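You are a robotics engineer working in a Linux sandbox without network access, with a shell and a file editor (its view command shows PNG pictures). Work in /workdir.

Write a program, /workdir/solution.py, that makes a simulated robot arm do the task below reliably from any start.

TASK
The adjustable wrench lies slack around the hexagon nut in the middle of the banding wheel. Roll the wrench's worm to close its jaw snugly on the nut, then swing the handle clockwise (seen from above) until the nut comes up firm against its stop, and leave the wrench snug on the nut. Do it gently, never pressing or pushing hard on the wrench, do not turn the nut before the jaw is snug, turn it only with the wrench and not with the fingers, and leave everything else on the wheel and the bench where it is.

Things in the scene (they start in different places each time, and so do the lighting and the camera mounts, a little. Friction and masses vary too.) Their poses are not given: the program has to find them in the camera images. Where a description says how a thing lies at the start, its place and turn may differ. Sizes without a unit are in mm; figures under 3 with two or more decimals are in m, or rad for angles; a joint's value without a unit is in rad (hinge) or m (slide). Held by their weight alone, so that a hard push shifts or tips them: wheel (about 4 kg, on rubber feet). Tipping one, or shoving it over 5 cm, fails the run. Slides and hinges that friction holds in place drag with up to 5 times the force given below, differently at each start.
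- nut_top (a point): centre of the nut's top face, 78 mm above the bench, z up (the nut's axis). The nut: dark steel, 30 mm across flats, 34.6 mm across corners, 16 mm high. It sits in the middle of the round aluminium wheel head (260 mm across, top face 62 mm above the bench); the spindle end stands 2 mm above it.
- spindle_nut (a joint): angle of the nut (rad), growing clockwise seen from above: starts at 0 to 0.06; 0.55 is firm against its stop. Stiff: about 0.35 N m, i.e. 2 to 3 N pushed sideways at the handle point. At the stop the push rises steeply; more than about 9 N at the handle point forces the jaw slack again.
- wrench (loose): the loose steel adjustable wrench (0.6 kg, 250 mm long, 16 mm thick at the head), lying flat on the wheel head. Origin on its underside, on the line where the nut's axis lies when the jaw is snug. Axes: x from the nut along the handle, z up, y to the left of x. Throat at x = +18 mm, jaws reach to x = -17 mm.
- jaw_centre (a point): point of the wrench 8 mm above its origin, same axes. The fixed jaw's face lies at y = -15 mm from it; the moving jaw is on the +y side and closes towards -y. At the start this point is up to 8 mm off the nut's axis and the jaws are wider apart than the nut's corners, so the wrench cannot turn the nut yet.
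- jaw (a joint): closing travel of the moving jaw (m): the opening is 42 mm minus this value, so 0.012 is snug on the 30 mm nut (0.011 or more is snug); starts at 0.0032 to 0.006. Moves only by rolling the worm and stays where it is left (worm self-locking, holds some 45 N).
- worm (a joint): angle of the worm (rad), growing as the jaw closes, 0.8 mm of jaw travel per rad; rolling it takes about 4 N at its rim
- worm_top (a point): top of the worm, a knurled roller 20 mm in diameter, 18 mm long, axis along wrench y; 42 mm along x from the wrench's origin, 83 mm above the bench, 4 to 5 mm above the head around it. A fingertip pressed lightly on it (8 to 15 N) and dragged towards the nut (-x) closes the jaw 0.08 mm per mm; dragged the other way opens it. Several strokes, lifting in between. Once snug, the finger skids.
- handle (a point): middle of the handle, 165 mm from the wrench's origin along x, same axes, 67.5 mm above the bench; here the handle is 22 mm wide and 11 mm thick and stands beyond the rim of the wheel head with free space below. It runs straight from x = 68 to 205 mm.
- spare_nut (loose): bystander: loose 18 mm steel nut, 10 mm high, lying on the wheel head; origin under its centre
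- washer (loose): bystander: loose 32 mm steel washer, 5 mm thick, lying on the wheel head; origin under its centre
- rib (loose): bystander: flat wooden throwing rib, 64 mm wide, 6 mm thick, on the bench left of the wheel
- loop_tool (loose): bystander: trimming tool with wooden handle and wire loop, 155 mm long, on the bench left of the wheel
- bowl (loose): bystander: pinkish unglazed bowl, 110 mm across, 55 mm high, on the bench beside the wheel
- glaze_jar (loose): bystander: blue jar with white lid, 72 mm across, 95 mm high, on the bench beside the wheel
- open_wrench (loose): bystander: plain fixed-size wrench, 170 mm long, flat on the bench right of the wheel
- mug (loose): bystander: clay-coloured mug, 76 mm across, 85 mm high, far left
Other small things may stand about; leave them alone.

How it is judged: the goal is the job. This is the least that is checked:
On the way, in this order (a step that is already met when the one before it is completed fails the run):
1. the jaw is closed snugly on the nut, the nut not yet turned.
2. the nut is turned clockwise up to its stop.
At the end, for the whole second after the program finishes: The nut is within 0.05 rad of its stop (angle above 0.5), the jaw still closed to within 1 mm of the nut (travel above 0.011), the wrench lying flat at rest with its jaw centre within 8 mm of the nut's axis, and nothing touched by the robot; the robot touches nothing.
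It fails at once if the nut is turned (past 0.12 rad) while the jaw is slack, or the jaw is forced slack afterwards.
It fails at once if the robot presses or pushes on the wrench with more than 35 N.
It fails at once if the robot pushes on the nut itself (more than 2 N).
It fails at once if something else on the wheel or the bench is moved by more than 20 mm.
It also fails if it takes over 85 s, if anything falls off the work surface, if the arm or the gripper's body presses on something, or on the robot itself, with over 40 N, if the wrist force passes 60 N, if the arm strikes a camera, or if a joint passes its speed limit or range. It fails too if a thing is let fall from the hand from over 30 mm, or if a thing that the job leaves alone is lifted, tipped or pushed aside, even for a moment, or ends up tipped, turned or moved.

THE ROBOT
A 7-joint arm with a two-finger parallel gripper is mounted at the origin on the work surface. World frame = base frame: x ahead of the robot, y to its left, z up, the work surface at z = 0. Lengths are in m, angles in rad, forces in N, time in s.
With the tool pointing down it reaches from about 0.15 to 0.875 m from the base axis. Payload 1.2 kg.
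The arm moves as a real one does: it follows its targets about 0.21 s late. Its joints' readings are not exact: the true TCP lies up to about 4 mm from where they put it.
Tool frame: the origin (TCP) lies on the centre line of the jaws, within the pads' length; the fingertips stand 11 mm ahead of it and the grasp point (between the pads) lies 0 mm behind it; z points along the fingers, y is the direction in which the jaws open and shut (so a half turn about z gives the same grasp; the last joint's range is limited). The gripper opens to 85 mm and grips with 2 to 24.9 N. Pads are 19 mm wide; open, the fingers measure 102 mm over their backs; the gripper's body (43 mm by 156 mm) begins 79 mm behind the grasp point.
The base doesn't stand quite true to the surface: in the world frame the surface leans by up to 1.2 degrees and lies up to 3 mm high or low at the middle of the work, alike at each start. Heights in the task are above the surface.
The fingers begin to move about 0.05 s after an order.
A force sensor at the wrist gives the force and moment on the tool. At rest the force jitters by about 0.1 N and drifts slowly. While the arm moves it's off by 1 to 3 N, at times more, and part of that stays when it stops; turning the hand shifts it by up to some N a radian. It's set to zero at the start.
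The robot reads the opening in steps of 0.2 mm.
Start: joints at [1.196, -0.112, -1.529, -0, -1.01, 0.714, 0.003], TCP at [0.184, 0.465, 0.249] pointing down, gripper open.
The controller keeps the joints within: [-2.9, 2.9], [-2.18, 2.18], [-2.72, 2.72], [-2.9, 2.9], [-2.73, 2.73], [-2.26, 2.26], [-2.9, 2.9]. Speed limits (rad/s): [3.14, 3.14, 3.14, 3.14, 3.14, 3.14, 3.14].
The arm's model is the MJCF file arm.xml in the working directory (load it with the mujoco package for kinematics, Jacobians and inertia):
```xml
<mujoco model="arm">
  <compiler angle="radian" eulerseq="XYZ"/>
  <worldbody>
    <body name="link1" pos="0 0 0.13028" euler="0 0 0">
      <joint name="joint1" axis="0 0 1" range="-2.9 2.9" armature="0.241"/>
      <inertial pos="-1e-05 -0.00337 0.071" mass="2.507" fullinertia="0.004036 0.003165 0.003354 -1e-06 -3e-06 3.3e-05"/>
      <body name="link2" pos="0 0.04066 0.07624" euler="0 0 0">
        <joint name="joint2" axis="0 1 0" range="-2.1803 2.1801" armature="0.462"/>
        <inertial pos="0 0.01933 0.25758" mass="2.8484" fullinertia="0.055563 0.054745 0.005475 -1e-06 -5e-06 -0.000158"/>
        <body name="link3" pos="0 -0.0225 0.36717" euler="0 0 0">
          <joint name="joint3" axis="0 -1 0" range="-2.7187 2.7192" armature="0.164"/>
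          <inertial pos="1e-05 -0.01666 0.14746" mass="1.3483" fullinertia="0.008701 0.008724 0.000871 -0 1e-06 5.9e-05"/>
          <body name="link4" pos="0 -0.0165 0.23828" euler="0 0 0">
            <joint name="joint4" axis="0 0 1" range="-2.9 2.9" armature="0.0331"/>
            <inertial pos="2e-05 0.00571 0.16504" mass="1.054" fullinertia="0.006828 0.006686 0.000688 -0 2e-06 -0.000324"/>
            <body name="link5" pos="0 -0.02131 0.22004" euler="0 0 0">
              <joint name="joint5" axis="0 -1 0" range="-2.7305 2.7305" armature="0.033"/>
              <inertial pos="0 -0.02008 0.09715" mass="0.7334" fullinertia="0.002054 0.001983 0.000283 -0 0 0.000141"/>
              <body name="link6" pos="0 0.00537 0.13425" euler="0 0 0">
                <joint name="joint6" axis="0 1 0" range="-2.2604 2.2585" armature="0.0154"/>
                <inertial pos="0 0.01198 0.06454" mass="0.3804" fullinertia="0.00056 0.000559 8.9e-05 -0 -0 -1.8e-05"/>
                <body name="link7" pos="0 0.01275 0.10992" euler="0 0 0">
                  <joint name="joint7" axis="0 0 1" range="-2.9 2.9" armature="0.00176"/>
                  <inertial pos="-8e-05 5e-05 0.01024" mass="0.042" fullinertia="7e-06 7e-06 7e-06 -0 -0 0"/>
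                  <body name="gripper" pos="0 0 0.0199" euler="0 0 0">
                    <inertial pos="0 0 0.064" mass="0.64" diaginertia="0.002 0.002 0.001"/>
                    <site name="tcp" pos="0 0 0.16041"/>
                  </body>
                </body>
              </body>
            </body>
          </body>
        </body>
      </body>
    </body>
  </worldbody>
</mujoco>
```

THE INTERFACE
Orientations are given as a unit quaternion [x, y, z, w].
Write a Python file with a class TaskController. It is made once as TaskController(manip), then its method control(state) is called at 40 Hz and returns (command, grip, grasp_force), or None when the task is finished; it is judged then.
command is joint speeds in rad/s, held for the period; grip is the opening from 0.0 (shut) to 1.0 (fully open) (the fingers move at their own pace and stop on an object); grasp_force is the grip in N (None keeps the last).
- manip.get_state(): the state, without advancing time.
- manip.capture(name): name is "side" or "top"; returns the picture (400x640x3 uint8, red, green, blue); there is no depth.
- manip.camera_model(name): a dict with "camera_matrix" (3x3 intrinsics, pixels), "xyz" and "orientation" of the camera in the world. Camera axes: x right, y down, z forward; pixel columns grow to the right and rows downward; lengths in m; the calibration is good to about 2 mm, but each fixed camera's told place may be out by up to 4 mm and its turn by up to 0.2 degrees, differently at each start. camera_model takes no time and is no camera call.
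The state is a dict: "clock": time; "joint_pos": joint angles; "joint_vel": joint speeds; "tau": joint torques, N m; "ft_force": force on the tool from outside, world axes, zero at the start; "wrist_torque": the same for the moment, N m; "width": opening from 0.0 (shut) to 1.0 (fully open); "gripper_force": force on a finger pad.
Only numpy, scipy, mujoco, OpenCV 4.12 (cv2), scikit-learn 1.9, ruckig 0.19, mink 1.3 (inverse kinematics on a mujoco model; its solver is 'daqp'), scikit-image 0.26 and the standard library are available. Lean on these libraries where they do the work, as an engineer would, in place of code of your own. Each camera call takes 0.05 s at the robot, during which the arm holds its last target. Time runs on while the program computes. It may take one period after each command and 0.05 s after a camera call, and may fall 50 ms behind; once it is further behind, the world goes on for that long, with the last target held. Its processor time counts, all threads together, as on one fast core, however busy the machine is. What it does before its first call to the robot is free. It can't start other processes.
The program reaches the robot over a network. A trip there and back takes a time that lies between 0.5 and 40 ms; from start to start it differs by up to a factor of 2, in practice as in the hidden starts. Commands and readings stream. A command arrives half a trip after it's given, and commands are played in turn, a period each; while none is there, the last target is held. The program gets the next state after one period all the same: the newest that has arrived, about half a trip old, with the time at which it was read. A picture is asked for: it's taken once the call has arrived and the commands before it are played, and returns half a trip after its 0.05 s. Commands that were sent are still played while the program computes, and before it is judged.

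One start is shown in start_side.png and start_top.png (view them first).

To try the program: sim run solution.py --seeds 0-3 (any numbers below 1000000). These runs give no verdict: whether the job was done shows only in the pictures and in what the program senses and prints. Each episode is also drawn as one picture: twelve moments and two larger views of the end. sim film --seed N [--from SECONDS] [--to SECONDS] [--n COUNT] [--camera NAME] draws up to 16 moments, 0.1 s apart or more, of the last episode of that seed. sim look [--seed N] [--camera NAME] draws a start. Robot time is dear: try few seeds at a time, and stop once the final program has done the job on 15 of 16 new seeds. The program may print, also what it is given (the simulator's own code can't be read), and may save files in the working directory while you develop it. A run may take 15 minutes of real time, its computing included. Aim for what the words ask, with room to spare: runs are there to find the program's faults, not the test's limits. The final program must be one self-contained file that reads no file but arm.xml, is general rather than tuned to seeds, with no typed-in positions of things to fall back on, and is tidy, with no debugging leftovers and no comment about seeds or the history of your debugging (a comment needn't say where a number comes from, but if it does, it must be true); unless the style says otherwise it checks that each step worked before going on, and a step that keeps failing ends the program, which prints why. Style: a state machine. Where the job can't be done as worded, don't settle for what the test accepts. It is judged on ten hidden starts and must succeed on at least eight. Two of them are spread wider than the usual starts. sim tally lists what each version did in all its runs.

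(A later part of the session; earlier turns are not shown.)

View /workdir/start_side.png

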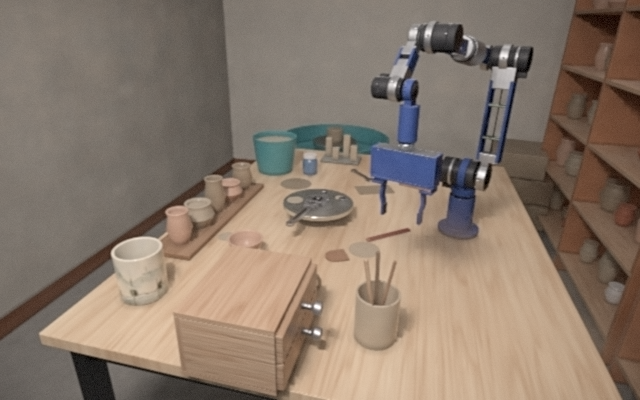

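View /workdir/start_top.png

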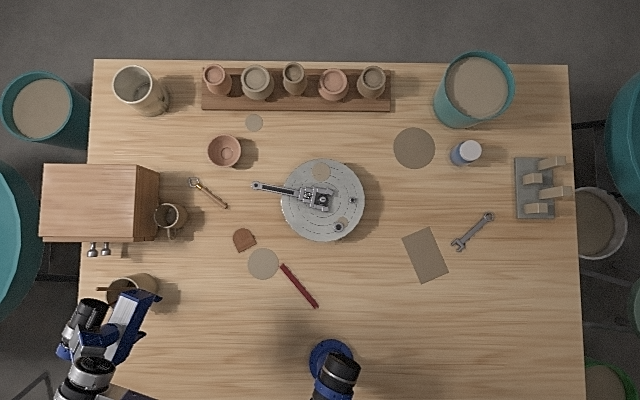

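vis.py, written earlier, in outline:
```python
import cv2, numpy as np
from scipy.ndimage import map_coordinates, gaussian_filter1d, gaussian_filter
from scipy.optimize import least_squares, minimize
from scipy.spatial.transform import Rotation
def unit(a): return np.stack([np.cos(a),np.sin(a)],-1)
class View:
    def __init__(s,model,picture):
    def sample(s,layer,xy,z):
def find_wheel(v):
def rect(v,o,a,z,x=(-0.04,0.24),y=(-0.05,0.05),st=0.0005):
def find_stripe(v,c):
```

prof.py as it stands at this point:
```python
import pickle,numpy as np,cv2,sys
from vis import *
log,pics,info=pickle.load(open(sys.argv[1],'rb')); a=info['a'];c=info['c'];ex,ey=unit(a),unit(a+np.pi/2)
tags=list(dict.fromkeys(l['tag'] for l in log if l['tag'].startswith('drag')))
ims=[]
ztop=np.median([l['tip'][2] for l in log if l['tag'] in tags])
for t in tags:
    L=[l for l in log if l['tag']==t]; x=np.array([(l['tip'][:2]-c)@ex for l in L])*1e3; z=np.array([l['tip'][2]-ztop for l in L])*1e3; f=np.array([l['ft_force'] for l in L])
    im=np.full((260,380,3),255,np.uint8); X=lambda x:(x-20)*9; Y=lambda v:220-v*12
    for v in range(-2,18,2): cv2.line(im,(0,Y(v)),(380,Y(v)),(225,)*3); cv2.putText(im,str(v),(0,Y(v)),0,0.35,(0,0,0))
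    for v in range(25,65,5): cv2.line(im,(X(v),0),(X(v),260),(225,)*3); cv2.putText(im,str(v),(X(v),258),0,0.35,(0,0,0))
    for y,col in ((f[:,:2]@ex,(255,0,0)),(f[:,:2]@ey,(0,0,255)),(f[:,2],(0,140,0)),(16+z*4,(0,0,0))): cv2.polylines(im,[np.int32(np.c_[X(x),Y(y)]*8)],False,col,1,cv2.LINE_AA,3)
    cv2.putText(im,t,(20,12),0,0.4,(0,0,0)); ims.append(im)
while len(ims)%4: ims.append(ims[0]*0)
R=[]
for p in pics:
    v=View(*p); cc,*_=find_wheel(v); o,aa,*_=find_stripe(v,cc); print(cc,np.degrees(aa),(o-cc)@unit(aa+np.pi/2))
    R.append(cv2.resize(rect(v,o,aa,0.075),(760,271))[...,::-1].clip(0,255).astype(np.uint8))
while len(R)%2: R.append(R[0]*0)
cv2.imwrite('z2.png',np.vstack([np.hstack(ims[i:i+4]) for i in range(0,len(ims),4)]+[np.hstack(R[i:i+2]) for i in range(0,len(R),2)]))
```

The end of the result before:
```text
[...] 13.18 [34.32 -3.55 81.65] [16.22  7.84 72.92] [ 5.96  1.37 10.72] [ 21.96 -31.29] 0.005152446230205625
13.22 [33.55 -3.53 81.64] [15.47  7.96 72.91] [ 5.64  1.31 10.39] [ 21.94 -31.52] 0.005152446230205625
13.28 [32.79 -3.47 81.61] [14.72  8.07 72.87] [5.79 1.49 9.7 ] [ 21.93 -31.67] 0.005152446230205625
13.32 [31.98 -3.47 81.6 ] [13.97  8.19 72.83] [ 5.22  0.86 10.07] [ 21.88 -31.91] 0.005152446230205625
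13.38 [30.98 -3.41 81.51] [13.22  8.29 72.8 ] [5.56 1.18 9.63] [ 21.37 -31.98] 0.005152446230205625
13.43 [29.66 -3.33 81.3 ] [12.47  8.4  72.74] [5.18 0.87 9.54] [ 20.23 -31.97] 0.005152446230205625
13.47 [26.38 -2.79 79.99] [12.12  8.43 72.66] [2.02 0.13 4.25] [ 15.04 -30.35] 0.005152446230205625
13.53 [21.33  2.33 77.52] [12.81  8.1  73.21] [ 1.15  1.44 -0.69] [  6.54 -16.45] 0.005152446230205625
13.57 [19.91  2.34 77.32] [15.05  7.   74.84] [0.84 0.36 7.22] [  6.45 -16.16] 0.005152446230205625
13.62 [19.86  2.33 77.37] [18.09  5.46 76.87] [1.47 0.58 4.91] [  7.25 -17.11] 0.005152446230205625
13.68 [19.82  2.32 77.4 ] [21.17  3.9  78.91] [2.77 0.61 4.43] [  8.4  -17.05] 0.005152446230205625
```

```bash
cd /workdir; cat > t2.py <<'E'
from vis import *
import pickle,glob
P=[]
for f in sorted(glob.glob('data/p*.pkl')):
    d=pickle.load(open(f,'rb')); P.append((d['top_cam'],np.mean(d['top'],0)))
P+=pickle.load(open('e2_0.pkl','rb'))[1]
ims=[]
for p in P:
    v=View(*p); c,*_=find_wheel(v); o,a,*_=find_stripe(v,c); ex,ey=unit(a),unit(a+np.pi/2)
    xs=np.arange(0.07,0.2,0.00025); L=v.sample(v.light,o+xs[:,None,None]*ex+np.array([-.002,0,.002])[:,None]*ey,0.073).mean(1)
    g=gaussian_filter1d(L,4,order=1); x0=xs[g[:120].argmin()]; x1=xs[400+g[400:].argmax()]; sx=(x0+x1)/2-0.135
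    o=o+sx*ex
    ys=np.arange(-0.03,0.0351,0.00025); X=np.arange(0.004,0.0145,0.001)
    L=np.median(v.sample(v.light,o+X[:,None,None]*ex+ys[:,None]*ey,0.078),0)
    g=gaussian_filter1d(np.minimum(L,np.median(v.sample(v.light,o+np.arange(-.02,.02,.001)[:,None]*ey+0.024*ex,0.078))),4,order=1)
    lo=ys[np.where((ys<-0.011)&(ys>-0.019),g,0).argmin()]; hi=ys[np.where((ys>0.012)&(ys<0.028),g,0).argmax()]
    print('%.1f %.1f slack %.1f  lo %.1f hi %.1f open %.1f off %.1f'%tuple(1e3*np.array([x0,x1,sx,lo,hi,hi-lo,(o-c)@ey])))
    im=np.ascontiguousarray(rect(v,o,a,0.078,(-0.03,0.03),(-0.04,0.04),0.0002)[...,::-1].clip(0,255).astype(np.uint8))
    cv2.polylines(im,[np.int32(np.c_[L*0.5,(0.04-ys)/0.0002])],False,(0,255,255))
    for y in(lo,hi): cv2.line(im,(170,int((0.04-y)/2e-4)),(222,int((0.04-y)/2e-4)),(0,0,255))
    ims.append(im)
cv2.imwrite('z.png',np.vstack([np.hstack(ims[:5]),np.hstack(ims[5:])]))
E
python t2.py
```

View /workdir/z.png

```text
90.5 189.5 slack 5.0  lo -15.7 hi 21.0 open 36.8 off -1.9
87.8 187.3 slack 2.5  lo -15.7 hi 22.3 open 38.0 off -3.4
86.8 187.0 slack 1.9  lo -14.7 hi 23.8 open 38.5 off -3.0
89.5 188.8 slack 4.1  lo -14.5 hi 21.5 open 36.0 off -1.7
90.3 188.3 slack 4.3  lo -14.7 hi 22.3 open 37.0 off -2.9
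87.3 185.0 slack 1.1  lo -14.5 hi 21.5 open 36.0 off -3.9
87.3 186.3 slack 1.8  lo -13.7 hi 22.8 open 36.5 off -2.7
91.3 191.3 slack 6.3  lo -14.2 hi 24.5 open 38.8 off -3.3
90.5 189.5 slack 5.0  lo -15.5 hi 21.0 open 36.5 off -2.0
84.5 184.0 slack -0.7  lo -15.2 hi 15.5 open 30.8 off 0.0
```

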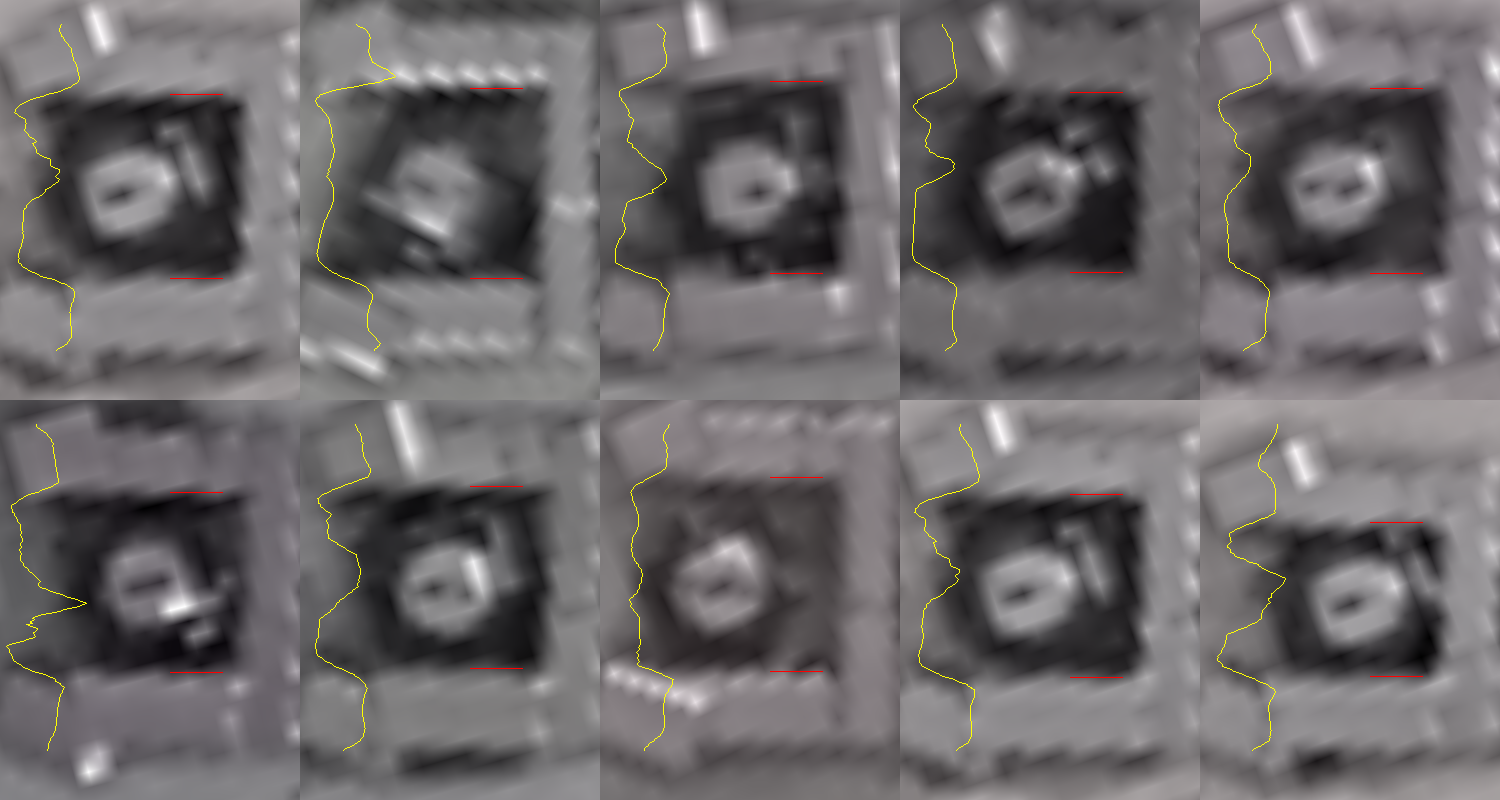

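```bash
cd /workdir; cat > solution.py <<'E'
"""Close an adjustable wrench on a nut by its worm, then turn the nut to its stop.

The top camera finds the wheel and the wrench. The shut fingertips feel for the
worm, roll it in short strokes until they skid, and then push the handle round.
The camera confirms the jaw before the turn, and the jaw and the turn after it.
"""
from collections import deque
from dataclasses import dataclass
from enum import Enum, auto

import cv2
import mink
import mujoco
import numpy as np
from ruckig import InputParameter, Ruckig, Trajectory
from scipy.ndimage import gaussian_filter1d, map_coordinates
from scipy.optimize import least_squares
from scipy.spatial.transform import Rotation

# Robot. Units are m, rad, N and s throughout.
DT = 0.025
LAG = 0.21
TIP_AHEAD = 0.011
TIP_HALF_WIDTH = 0.0095
GRIP_FORCE = 24.0
FORCE_GUARD = 28.0
TIME_LIMIT = 85.0

# Wheel, nut and wrench.
WHEEL_RADIUS = 0.130
WHEEL_TOP = 0.062
HANDLE_TOP = 0.073
HEAD_TOP = 0.078
WORM_TOP = 0.083
WORM_X = 0.042
WORM_RADIUS = 0.010
HANDLE_X = 0.165
STRIPE_X = 0.135          # middle of the dark stripe on the handle, measured in pictures
NUT_FLATS = 0.030
JAW_PER_DRAG = 0.08
MIN_TURN = 0.49           # from the nut's furthest start to its stop
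MAX_TURN = 0.55

# Rolling the worm.
PRESS = 12.5
STROKE_HALF = 0.007       # keeps the worm under the flat of the fingertips
STROKE_SPEED = 0.020
SKID_RISE = 2.5           # drag above that of free rolling which marks a skid
SNUG_OPENING = 0.0315     # as seen by the camera, which reads it to about 1 mm

# Turning the nut.
STOP_RISE = 2.5           # push above that of free turning which marks the stop
MAX_PUSH = 7.5

UP = np.array([0.0, 0.0, 1.0])


class StepFailed(Exception):
    """A step did not have the result it should have."""


def unit(angle):
    return np.stack([np.cos(angle), np.sin(angle)], -1)


def axes(angle):
    """Horizontal unit vectors along a heading and to its left."""
    return np.append(unit(angle), 0.0), np.append(unit(angle + np.pi / 2), 0.0)


def wrap(angle):
    return (angle + np.pi) % (2 * np.pi) - np.pi


# ------------------------------------------------------------------ vision

@dataclass
class Sighting:
    nut: np.ndarray       # on the nut's axis, at z = 0
    origin: np.ndarray    # the wrench's origin, at z = 0
    heading: float        # direction of the handle
    opening: float        # gap between the jaws

    @property
    def offset(self):
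        """The wrench's origin from the nut's axis, in the wrench's x and y."""
        return np.array(axes(self.heading)) @ (self.origin - self.nut)


class TopView:
    """A picture from the top camera, sampled on horizontal planes of the world."""

    def __init__(self, manip):
        model = manip.camera_model("top")
        self.matrix = np.asarray(model["camera_matrix"])
        self.position = np.asarray(model["xyz"])
        self.rotation = Rotation.from_quat(model["orientation"]).as_matrix()
        rgb = np.mean([manip.capture("top") for _ in range(2)], 0, dtype=np.float32)
        self.light = rgb.mean(2)
        self.warmth = (rgb[..., 0] - rgb[..., 2]) / (rgb[..., 0] + rgb[..., 2] + 10)

    def sample(self, layer, xy, z):
        points = np.concatenate([xy, np.full(xy.shape[:-1] + (1,), z)], -1)
        u, v, w = np.moveaxis((points - self.position) @ self.rotation @ self.matrix.T, -1, 0)
        return map_coordinates(layer, [v / w, u / w], order=1, mode="nearest")

    def patch(self, origin, heading, xs, ys, z):
        """Brightness on the grid xs by ys of a frame at origin."""
        xy = origin + xs[:, None, None] * unit(heading) + ys[:, None] * unit(heading + np.pi / 2)
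        return self.sample(self.light, xy, z)

    def measure(self):
        nut = self.find_wheel()
        origin, heading = self.fit_stripe(nut, self.find_handle(nut))
        opening = self.jaw_opening(origin, heading)
        seen = Sighting(np.append(nut, 0.0), np.append(origin, 0.0), heading, opening)
        if np.linalg.norm(seen.offset) > 0.012:
            raise StepFailed("the wrench does not lie around the nut")
        return seen

    def find_wheel(self):
        """Centre of the grey disc of the wheel's size on the warm-coloured bench."""
        step = 0.005
        grid = np.moveaxis(np.mgrid[0.1:0.9:step, -0.6:0.6:step], 0, -1)
        radius = step * np.hypot(*np.mgrid[-31:32, -31:32])
        disc = (radius > 0.06) & (radius < WHEEL_RADIUS - 0.003)
        ring = (radius > WHEEL_RADIUS + 0.003) & (radius < 0.155)
        warmth = np.clip(self.sample(self.warmth, grid, WHEEL_TOP), 0.0, 0.25)
        score = cv2.filter2D(warmth, -1, ring / ring.sum() - disc / disc.sum())
        centre = grid[np.unravel_index(score.argmax(), score.shape)]

        rays = unit(np.linspace(0, 2 * np.pi, 120, endpoint=False))
        radii = WHEEL_RADIUS + np.arange(-0.015, 0.015, 0.0005)
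        for _ in range(2):
            profiles = self.sample(self.warmth, centre + rays[:, None] * radii[:, None], WHEEL_TOP)
            rim = centre + rays * radii[gaussian_filter1d(profiles, 4, order=1).argmax(1), None]
            fit = least_squares(lambda p: np.linalg.norm(rim - p[:2], axis=1) - p[2],
                                [*centre, WHEEL_RADIUS], loss="cauchy", f_scale=0.001)
            centre = fit.x[:2]
        if abs(fit.x[2] - WHEEL_RADIUS) > 0.005 or np.mean(np.abs(fit.fun) < 0.002) < 0.4:
            raise StepFailed("the wheel is not to be seen")
        return centre

    def find_handle(self, nut):
        """Rough heading of the handle: a dark stripe between two light edges."""
        xs = STRIPE_X + np.arange(-0.04, 0.045, 0.005)
        ys = np.array([-0.0085, -0.002, 0.002, 0.0085])
        headings = np.radians(np.arange(0.0, 360.0, 0.5))[:, None, None]
        xy = nut + xs[:, None, None] * unit(headings) + ys[:, None] * unit(headings + np.pi / 2)
        level = np.log(self.sample(self.light, xy, HANDLE_TOP) + 10)
        contrast = (level[..., [0, 3]].min(-1) - level[..., 1:3].mean(-1)).mean(-1)
        if contrast.max() < 0.25:
            raise StepFailed("the wrench's handle is not to be seen")
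        return headings.flat[contrast.argmax()]

    def fit_stripe(self, origin, heading):
        """The wrench's origin and heading from the stripe's centre line and ends."""
        xs = STRIPE_X + np.arange(-0.04, 0.045, 0.003)
        ys = np.linspace(-0.012, 0.012, 97)
        for _ in range(3):
            level = self.patch(origin, heading, xs, ys, HANDLE_TOP)
            dark = level[:, np.abs(ys) < 0.006].min(1)
            light = np.minimum(level[:, ys < -0.002].max(1), level[:, ys > 0.002].max(1))
            weight = np.clip((0.3 * dark + 0.7 * light)[:, None] - level, 1e-6, None)
            weight *= np.abs(ys) < 0.0085
            slope, shift = np.polyfit(xs, weight @ ys / weight.sum(1), 1)
            origin = origin + shift * unit(heading + np.pi / 2)
            heading += np.arctan(slope)

        xs = STRIPE_X + np.arange(-0.062, 0.062, 0.00025)
        level = self.patch(origin, heading, xs, np.array([-0.002, 0.0, 0.002]), HANDLE_TOP)
        edge = gaussian_filter1d(level.mean(1), 4, order=1)
        near = xs[np.where(xs < STRIPE_X - 0.035, edge, 0).argmin()]
        far = xs[np.where(xs > STRIPE_X + 0.035, edge, 0).argmax()]
        return origin + ((near + far) / 2 - STRIPE_X) * unit(heading), heading

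    def jaw_opening(self, origin, heading):
        """Width of the dark gap between the light jaws, with glints cut off."""
        ys = np.arange(-0.03, 0.035, 0.00025)
        steel = np.median(self.patch(origin, heading, np.array([0.024]), ys[np.abs(ys) < 0.02], HEAD_TOP))
        level = np.median(self.patch(origin, heading, np.arange(0.004, 0.0145, 0.001), ys, HEAD_TOP), 0)
        edge = gaussian_filter1d(np.minimum(level, steel), 4, order=1)
        fixed = ys[np.where((ys > -0.019) & (ys < -0.011), edge, 0).argmin()]
        moving = ys[np.where((ys > 0.012) & (ys < 0.028), edge, 0).argmax()]
        return moving - fixed


# --------------------------------------------------------------------- arm

class Arm:
    """Leads the fingertips, pointing down, to `goal` and `yaw`.

    The arm gives by several mm under load, so the measured `tip` and not the
    goal tells where the fingers are. Generator methods yield once per period.
    """

    def __init__(self):
        model = mujoco.MjModel.from_xml_path("arm.xml")
        self.commanded = mink.Configuration(model)
        self.measured = mink.Configuration(model)
        self.reach = mink.FrameTask("tcp", "site", position_cost=1.0, orientation_cost=0.5)
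        self.posture = mink.PostureTask(model, cost=0.01)
        speeds = {model.joint(i).name: 2.0 for i in range(model.njnt)}
        self.limits = [mink.ConfigurationLimit(model), mink.VelocityLimit(model, speeds)]
        self.tips = deque(maxlen=5)
        self.forces = deque(maxlen=8)
        self.zero = np.zeros(3)
        self.goal = None

    def observe(self, state):
        self.clock = state["clock"]
        self.measured.update(np.asarray(state["joint_pos"]))
        pose = self.measured.get_transform_frame_to_world("tcp", "site").as_matrix()
        self.tip = pose[:3, 3] + TIP_AHEAD * pose[:3, 2]
        self.tips.append(self.tip)
        self.velocity = (self.tip - self.tips[0]) / (max(len(self.tips) - 1, 1) * DT)
        self.forces.append(np.array(state["ft_force"]))
        self.force = np.mean(list(self.forces)[-3:], 0) - self.zero
        if self.goal is None:
            self.yaw = np.arctan2(pose[1, 0], pose[0, 0])
            self.posture.set_target(self.measured.q)
            self.resync()

    def joint_speeds(self):
        along, left = axes(self.yaw)
        rotation = mink.SO3.from_matrix(np.column_stack([along, -left, -UP]))
        self.reach.set_target(mink.SE3.from_rotation_and_translation(rotation, self.goal + TIP_AHEAD * UP))
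        speeds = mink.solve_ik(self.commanded, [self.reach, self.posture], DT, "daqp",
                               damping=1e-6, limits=self.limits)
        self.commanded.integrate_inplace(speeds, DT)
        return speeds

    def resync(self):
        """At rest and out of contact: take the measured pose as the commanded one."""
        self.commanded.update(self.measured.q)
        self.goal = self.tip.copy()

    def tare(self):
        self.zero = np.mean(self.forces, 0)
        self.force = np.zeros(3)

    def nudge(self, velocity):
        self.goal = self.goal + velocity * DT

    def wait(self, seconds):
        for _ in range(round(seconds / DT)):
            yield

    def move(self, point, yaw=None, speed=0.35, accel=1.0):
        request = InputParameter(4)
        request.current_position = [*self.goal, self.yaw]
        request.target_position = [*point, self.yaw if yaw is None else yaw]
        request.max_velocity = [speed] * 3 + [1.5]
        request.max_acceleration = [accel] * 3 + [4.0]
        request.max_jerk = [12 * accel] * 3 + [40.0]
        path = Trajectory(4)
        Ruckig(4).calculate(request, path)
        for t in np.arange(DT, path.duration + DT, DT):
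            *goal, self.yaw = path.at_time(min(t, path.duration))[0]
            self.goal = np.array(goal)
            yield

    def place(self, point):
        """Move freely to a point, take out the error that is left, and zero the force."""
        yield from self.move(point)
        yield from self.wait(0.6)
        self.resync()
        yield from self.move(point, speed=0.05)
        yield from self.wait(0.35)
        self.tare()


# ----------------------------------------------------------- state machine

class State(Enum):
    SURVEY = auto()
    FEEL_WORM_TOP = auto()
    FEEL_WORM_FLANK = auto()
    STROKE = auto()
    CHECK_JAW = auto()
    SWING = auto()
    CHECK_TURN = auto()
    GIVE_UP = auto()
    DONE = auto()


class TaskController:
    """Each state is a generator that yields once per period and returns the next state."""

    MAX_TRIES = 3

    def __init__(self, manip):
        self.manip = manip
        self.arm = Arm()
        self.steps = {
            State.SURVEY: self.survey,
            State.FEEL_WORM_TOP: self.feel_worm_top,
            State.FEEL_WORM_FLANK: self.feel_worm_flank,
            State.STROKE: self.stroke,
            State.CHECK_JAW: self.check_jaw,
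            State.SWING: self.swing,
            State.CHECK_TURN: self.check_turn,
            State.GIVE_UP: self.give_up,
        }
        self.failures = dict.fromkeys(State, 0)
        self.home = None            # the start, from which the arm hides nothing
        self.seen = None            # the latest Sighting
        self.snug_heading = None    # the handle's heading before the turn
        self.worm = None            # top of the worm, as the joints' readings place it
        self.press = PRESS
        self.enter(State.SURVEY)

    def control(self, state):
        self.arm.observe(state)
        while self.state is not State.DONE:
            try:
                self.watch()
                next(self.step)
                return self.arm.joint_speeds(), 0.0, GRIP_FORCE
            except StopIteration as finished:
                self.enter(finished.value)
            except StepFailed as reason:
                self.report(f"giving up: {reason}")
                self.enter(State.GIVE_UP)
        return None

    def enter(self, state):
        self.state = state
        if state is not State.DONE:
            self.step = self.steps[state]()

    def report(self, text):
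        print(f"{self.arm.clock:5.1f} s {self.state.name}: {text}")

    def watch(self):
        if self.state is State.GIVE_UP:
            return
        if np.linalg.norm(self.arm.force) > FORCE_GUARD:
            raise StepFailed("too much force on the fingers")
        if self.arm.clock > TIME_LIMIT - 2.0:
            raise StepFailed("out of time")

    def retry(self, reason, state):
        """Count a failure of the present step and go on with `state`, unless it keeps failing."""
        self.failures[self.state] += 1
        if self.failures[self.state] >= self.MAX_TRIES:
            raise StepFailed(reason)
        self.report(f"{reason}; trying again")
        return state

    # Motions shared by several states.

    def fly_over(self, point, heading):
        """Cross the bench at the start's height, with the pads' width along `heading`."""
        arm = self.arm
        yaw = heading + np.pi * round((arm.yaw - heading) / np.pi)
        yield from arm.move([*point[:2], self.home[2]], yaw)

    def step_back(self):
        """Rise and go back to the start, out of the camera's way."""
        arm = self.arm
        yield from arm.move([*arm.goal[:2], self.home[2]])
        yield from arm.move(self.home, self.home_yaw)
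        yield from arm.wait(0.2)

    def look(self):
        for tries_left in reversed(range(self.MAX_TRIES)):
            try:
                self.seen = TopView(self.manip).measure()
                break
            except StepFailed:
                if not tries_left:
                    raise
        x, y = 1000 * self.seen.offset
        self.report(f"handle at {self.seen.heading:.3f} rad, jaws {1000 * self.seen.opening:.1f} mm apart, "
                    f"centre ({x:.1f}, {y:.1f}) mm off the nut")

    def looks_snug(self):
        return self.seen.opening < SNUG_OPENING and abs(self.seen.offset[1]) < 0.0012

    # States.

    def survey(self):
        if self.home is None:
            self.home, self.home_yaw = self.arm.tip.copy(), self.arm.yaw
        else:
            yield from self.step_back()
        self.look()
        return State.FEEL_WORM_TOP

    def feel_worm_top(self):
        """Touch down where the camera saw the worm, to learn its height."""
        arm = self.arm
        along, _ = axes(self.seen.heading)
        expected = self.seen.origin + WORM_X * along + WORM_TOP * UP
        yield from self.fly_over(expected, self.seen.heading)
        yield from arm.place(expected + 0.013 * UP)
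        while arm.force[2] < 2.5:
            if arm.tip[2] < WORM_TOP - 0.013:
                return self.retry("no worm under the fingers", State.SURVEY)
            arm.nudge(-0.008 * UP)
            yield
        self.worm = np.append(expected[:2], arm.tip[2])
        yield from arm.move(self.worm + 0.004 * UP)
        return State.FEEL_WORM_FLANK

    def feel_worm_flank(self):
        """Push on the worm's flank until the wrench is seated on the nut, to learn the worm's place."""
        arm = self.arm
        along, left = axes(self.seen.heading)
        start = self.worm + 0.024 * along
        yield from arm.move(start + 0.004 * UP)
        yield from arm.place(start - 0.0022 * UP)
        while True:
            depth = self.worm[2] - arm.tip[2]
            push = arm.force @ along
            if push > 5.0 or (push > 2.5 and depth < 0.001):
                break
            if (start - arm.tip) @ along > 0.028:
                return self.retry("the worm's flank was not felt", State.SURVEY)
            arm.nudge(-0.012 * along)
            yield
        depth = np.clip(depth, 0.0, WORM_RADIUS)
        reach = TIP_HALF_WIDTH + np.sqrt(WORM_RADIUS ** 2 - (WORM_RADIUS - depth) ** 2)
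        shift = (arm.tip - self.worm) @ along - reach
        self.worm = self.worm + shift * along - self.seen.offset[1] / 2 * left
        self.report(f"worm felt {1000 * (self.worm - self.seen.nut) @ along:.1f} mm from the nut, "
                    f"at height {1000 * self.worm[2]:.1f} mm")
        yield from arm.move(arm.tip + 0.005 * UP)

        self.to_roll = (self.seen.opening - NUT_FLATS) / JAW_PER_DRAG
        self.drags = []
        self.skids = 0
        self.landing_error = np.zeros(3)
        return State.STROKE

    def stroke(self):
        """Press on the worm, drag it towards the nut, ease off and lift."""
        arm = self.arm
        along, left = axes(self.seen.heading)
        landing = self.worm + STROKE_HALF * along

        def keep_pressing():
            down = np.clip(0.0009 * (self.press - arm.force[2]), -0.012, 0.010)
            arm.nudge(-down * UP + 0.002 * (arm.force @ left) * left)

        yield from arm.move(landing - self.landing_error + 0.003 * UP, speed=0.1, accel=0.6)
        yield from arm.wait(0.15)
        while arm.force[2] < 0.4 * self.press:
            if arm.tip[2] < self.worm[2] - 0.0035:
                return self.retry("the fingers missed the worm", State.SURVEY)
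            keep_pressing()
            yield
        start, start_goal = arm.tip.copy(), arm.goal.copy()
        self.landing_error += 0.7 * (start - landing) * [1, 1, 0]

        pulls = []
        while (arm.tip + LAG * arm.velocity - self.worm) @ along > -STROKE_HALF:
            pulls.append(arm.force @ along)
            pulled = (start_goal - arm.goal) @ along
            if pulls[-1] > self.press or pulled > 0.045:
                break
            keep_pressing()
            arm.nudge(-(2 if pulled < 0.008 else 1) * STROKE_SPEED * along)
            yield

        # Let the spring out of the arm before lifting, or the fingers would snap forward.
        eased = arm.tip + 0.5 * LAG * arm.velocity
        yield from arm.move([*eased[:2], arm.goal[2]], speed=0.1, accel=1.5)
        travel = (start - arm.tip) @ along
        yield from arm.move([*eased[:2], self.worm[2] + 0.004], speed=0.1, accel=1.5)

        drag = np.mean(pulls[-6:])
        self.drags.append(drag)
        skidded = drag > min(self.drags) + SKID_RISE
        self.skids = self.skids + 1 if skidded else 0
        self.to_roll -= travel
        self.report(f"{1000 * travel:.1f} mm at {drag:.1f} N" + (", skidding" if skidded else ""))
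        if (self.skids >= 2 and self.to_roll < 0.01) or self.skids >= 4 or self.to_roll < -0.04:
            return State.CHECK_JAW
        return State.STROKE

    def check_jaw(self):
        yield from self.step_back()
        self.look()
        if not self.looks_snug():
            self.press += 2.5
            return self.retry("the jaw is not snug", State.FEEL_WORM_TOP)
        self.snug_heading = self.seen.heading
        return State.SWING

    def swing(self):
        """Push the handle clockwise with the back of a finger until the push rises at the stop."""
        arm = self.arm
        along, left = axes(self.seen.heading)
        pivot = self.seen.nut + ((self.worm - self.seen.nut) @ along - WORM_X) * along
        height = self.worm[2] - WORM_TOP + WHEEL_TOP + 0.001
        beside = pivot + HANDLE_X * along + 0.034 * left + height * UP
        yield from self.fly_over(beside, self.seen.heading)
        yield from arm.place(beside)

        heading = self.seen.heading
        done = wrap(self.snug_heading - heading)
        contact = None
        pushes = []
        while True:
            along, left = axes(heading)
            push = arm.force @ left
            bearing = np.arctan2(*(arm.tip - pivot)[1::-1])
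            if contact is None and push > 1.5:
                contact = bearing
            turned = done if contact is None else done + wrap(contact - bearing)
            if contact is not None and 0.08 < turned < MIN_TURN - 0.1:
                pushes.append(push)
            running = np.median(pushes) if pushes else 3.0
            near_stop = turned > MIN_TURN - 0.08
            if push > MAX_PUSH or (near_stop and push > running + STOP_RISE):
                break
            if turned > MAX_TURN + 0.2 or (contact is None and self.seen.heading - heading > 0.3):
                raise StepFailed("the handle offers no resistance")
            rate = (0.008 if near_stop else 0.018) / HANDLE_X
            arm.nudge(-rate * np.cross(UP, arm.goal - pivot) + 0.002 * (arm.force @ along + 0.0) * along)
            arm.yaw -= rate * DT
            heading -= rate * DT
            yield
        self.report(f"turned {turned:.3f} rad at {running:.1f} N, stopped at {push:.1f} N")
        yield from arm.move(arm.tip + 0.012 * left, speed=0.04)
        yield from arm.wait(LAG)
        return State.CHECK_TURN

    def check_turn(self):
        yield from self.step_back()
        self.look()
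        turned = wrap(self.snug_heading - self.seen.heading)
        if not self.looks_snug():
            raise StepFailed("the jaw has come slack")
        if turned < MIN_TURN - 0.03:
            return self.retry(f"the handle has turned only {turned:.2f} rad", State.SWING)
        self.report(f"done: the nut is at its stop after {turned:.3f} rad, the jaw is snug")
        return State.DONE

    def give_up(self):
        """Take the load off the fingers and lift them clear."""
        arm = self.arm
        yield from arm.move(arm.tip + 0.002 * UP)
        yield from arm.move([*arm.goal[:2], self.home[2]])
        return State.DONE
E
sed -i 's/(arm.force @ along + 0.0)/(arm.force @ along)/' solution.py
cat > devtail.txt <<'E'

import pickle, os
_TC=TaskController; _TV=TopView; _pics=[]
class TopView(_TV):
    def __init__(s,m):
        class P:
            camera_model=staticmethod(m.camera_model)
            @staticmethod
            def capture(n):
                p=m.capture(n); P.l.append(p); return p
        P.l=[]; super().__init__(P); _pics.append((m.camera_model('top'),np.mean(P.l,0)))
class TaskController(_TC):
    log=[]; info=None; n=0
    def control(s,st):
        r=super().control(st); a=s.arm
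        if s.info is None and s.seen is not None: s.info=dict(c=s.seen.nut[:2],a=s.seen.heading)
        tag=s.state.name
        if tag=='STROKE': tag='drag%d'%len(s.drags)
        s.log.append(dict(st,tag=tag,tip=a.tip.copy(),goal=np.r_[a.goal,a.yaw],f=a.force.copy(),worm=s.worm))
        if r is None:
            os.makedirs('logs',exist_ok=True); n='logs/%03d.pkl'%len(os.listdir('logs')); pickle.dump((s.log,_pics,s.info),open(n,'wb')); print(n)
        return r
E
cat solution.py devtail.txt > dev.py; sim run dev.py --seeds 0; python plot.py logs/000.pkl 3.5 20; cp z.png z3.png; python prof.py logs/000.pkl
```

View /workdir/z3.png

View /workdir/z2.png

```text
seed 0: ran (52.88 s, 0.08 s of it while the program computed)
  peaks (forces smoothed over 0.04 s; joint_speed as a share of its limit): {'wrist_N': 20.99, 'joint_speed': 0.33}
  printed:
      0.0 s SURVEY: handle at 1.234 rad, jaws 36.5 mm apart, centre (5.0, -2.0) mm off the nut
     10.1 s FEEL_WORM_FLANK: worm felt 36.6 mm from the nut, at height 81.8 mm
     13.3 s STROKE: 15.2 mm at 5.3 N
     16.3 s STROKE: 15.9 mm at 5.0 N
     19.4 s STROKE: 16.8 mm at 5.8 N
     22.4 s STROKE: 15.4 mm at 6.2 N
     25.5 s STROKE: 16.0 mm at 5.9 N
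     28.7 s STROKE: 27.9 mm at 9.7 N, skidding
     32.0 s STROKE: 27.5 mm at 8.6 N, skidding
     34.9 s CHECK_JAW: handle at 1.202 rad, jaws 30.5 mm apart, centre (-0.8, 0.2) mm off the nut
     47.8 s SWING: turned 0.619 rad at 5.1 N, stopped at 7.6 N
     51.3 s CHECK_TURN: handle at 0.663 rad, jaws 29.0 mm apart, centre (-0.3, 0.2) mm off the nut
     51.3 s CHECK_TURN: done: the nut is at its stop after 0.540 rad, the jaw is snug
    logs/000.pkl
seed 0 drawn, picture: /workdir/pics/film_11_0.png
1 run
[ 0.43919808 -0.01491368] 70.7122989330734 -0.0019666572732156607
[ 0.43915573 -0.01490403] 68.88296687528249 0.0002075011674101545
[ 0.43936989 -0.01496444] 37.96740265931796 0.00019262387756051444
```

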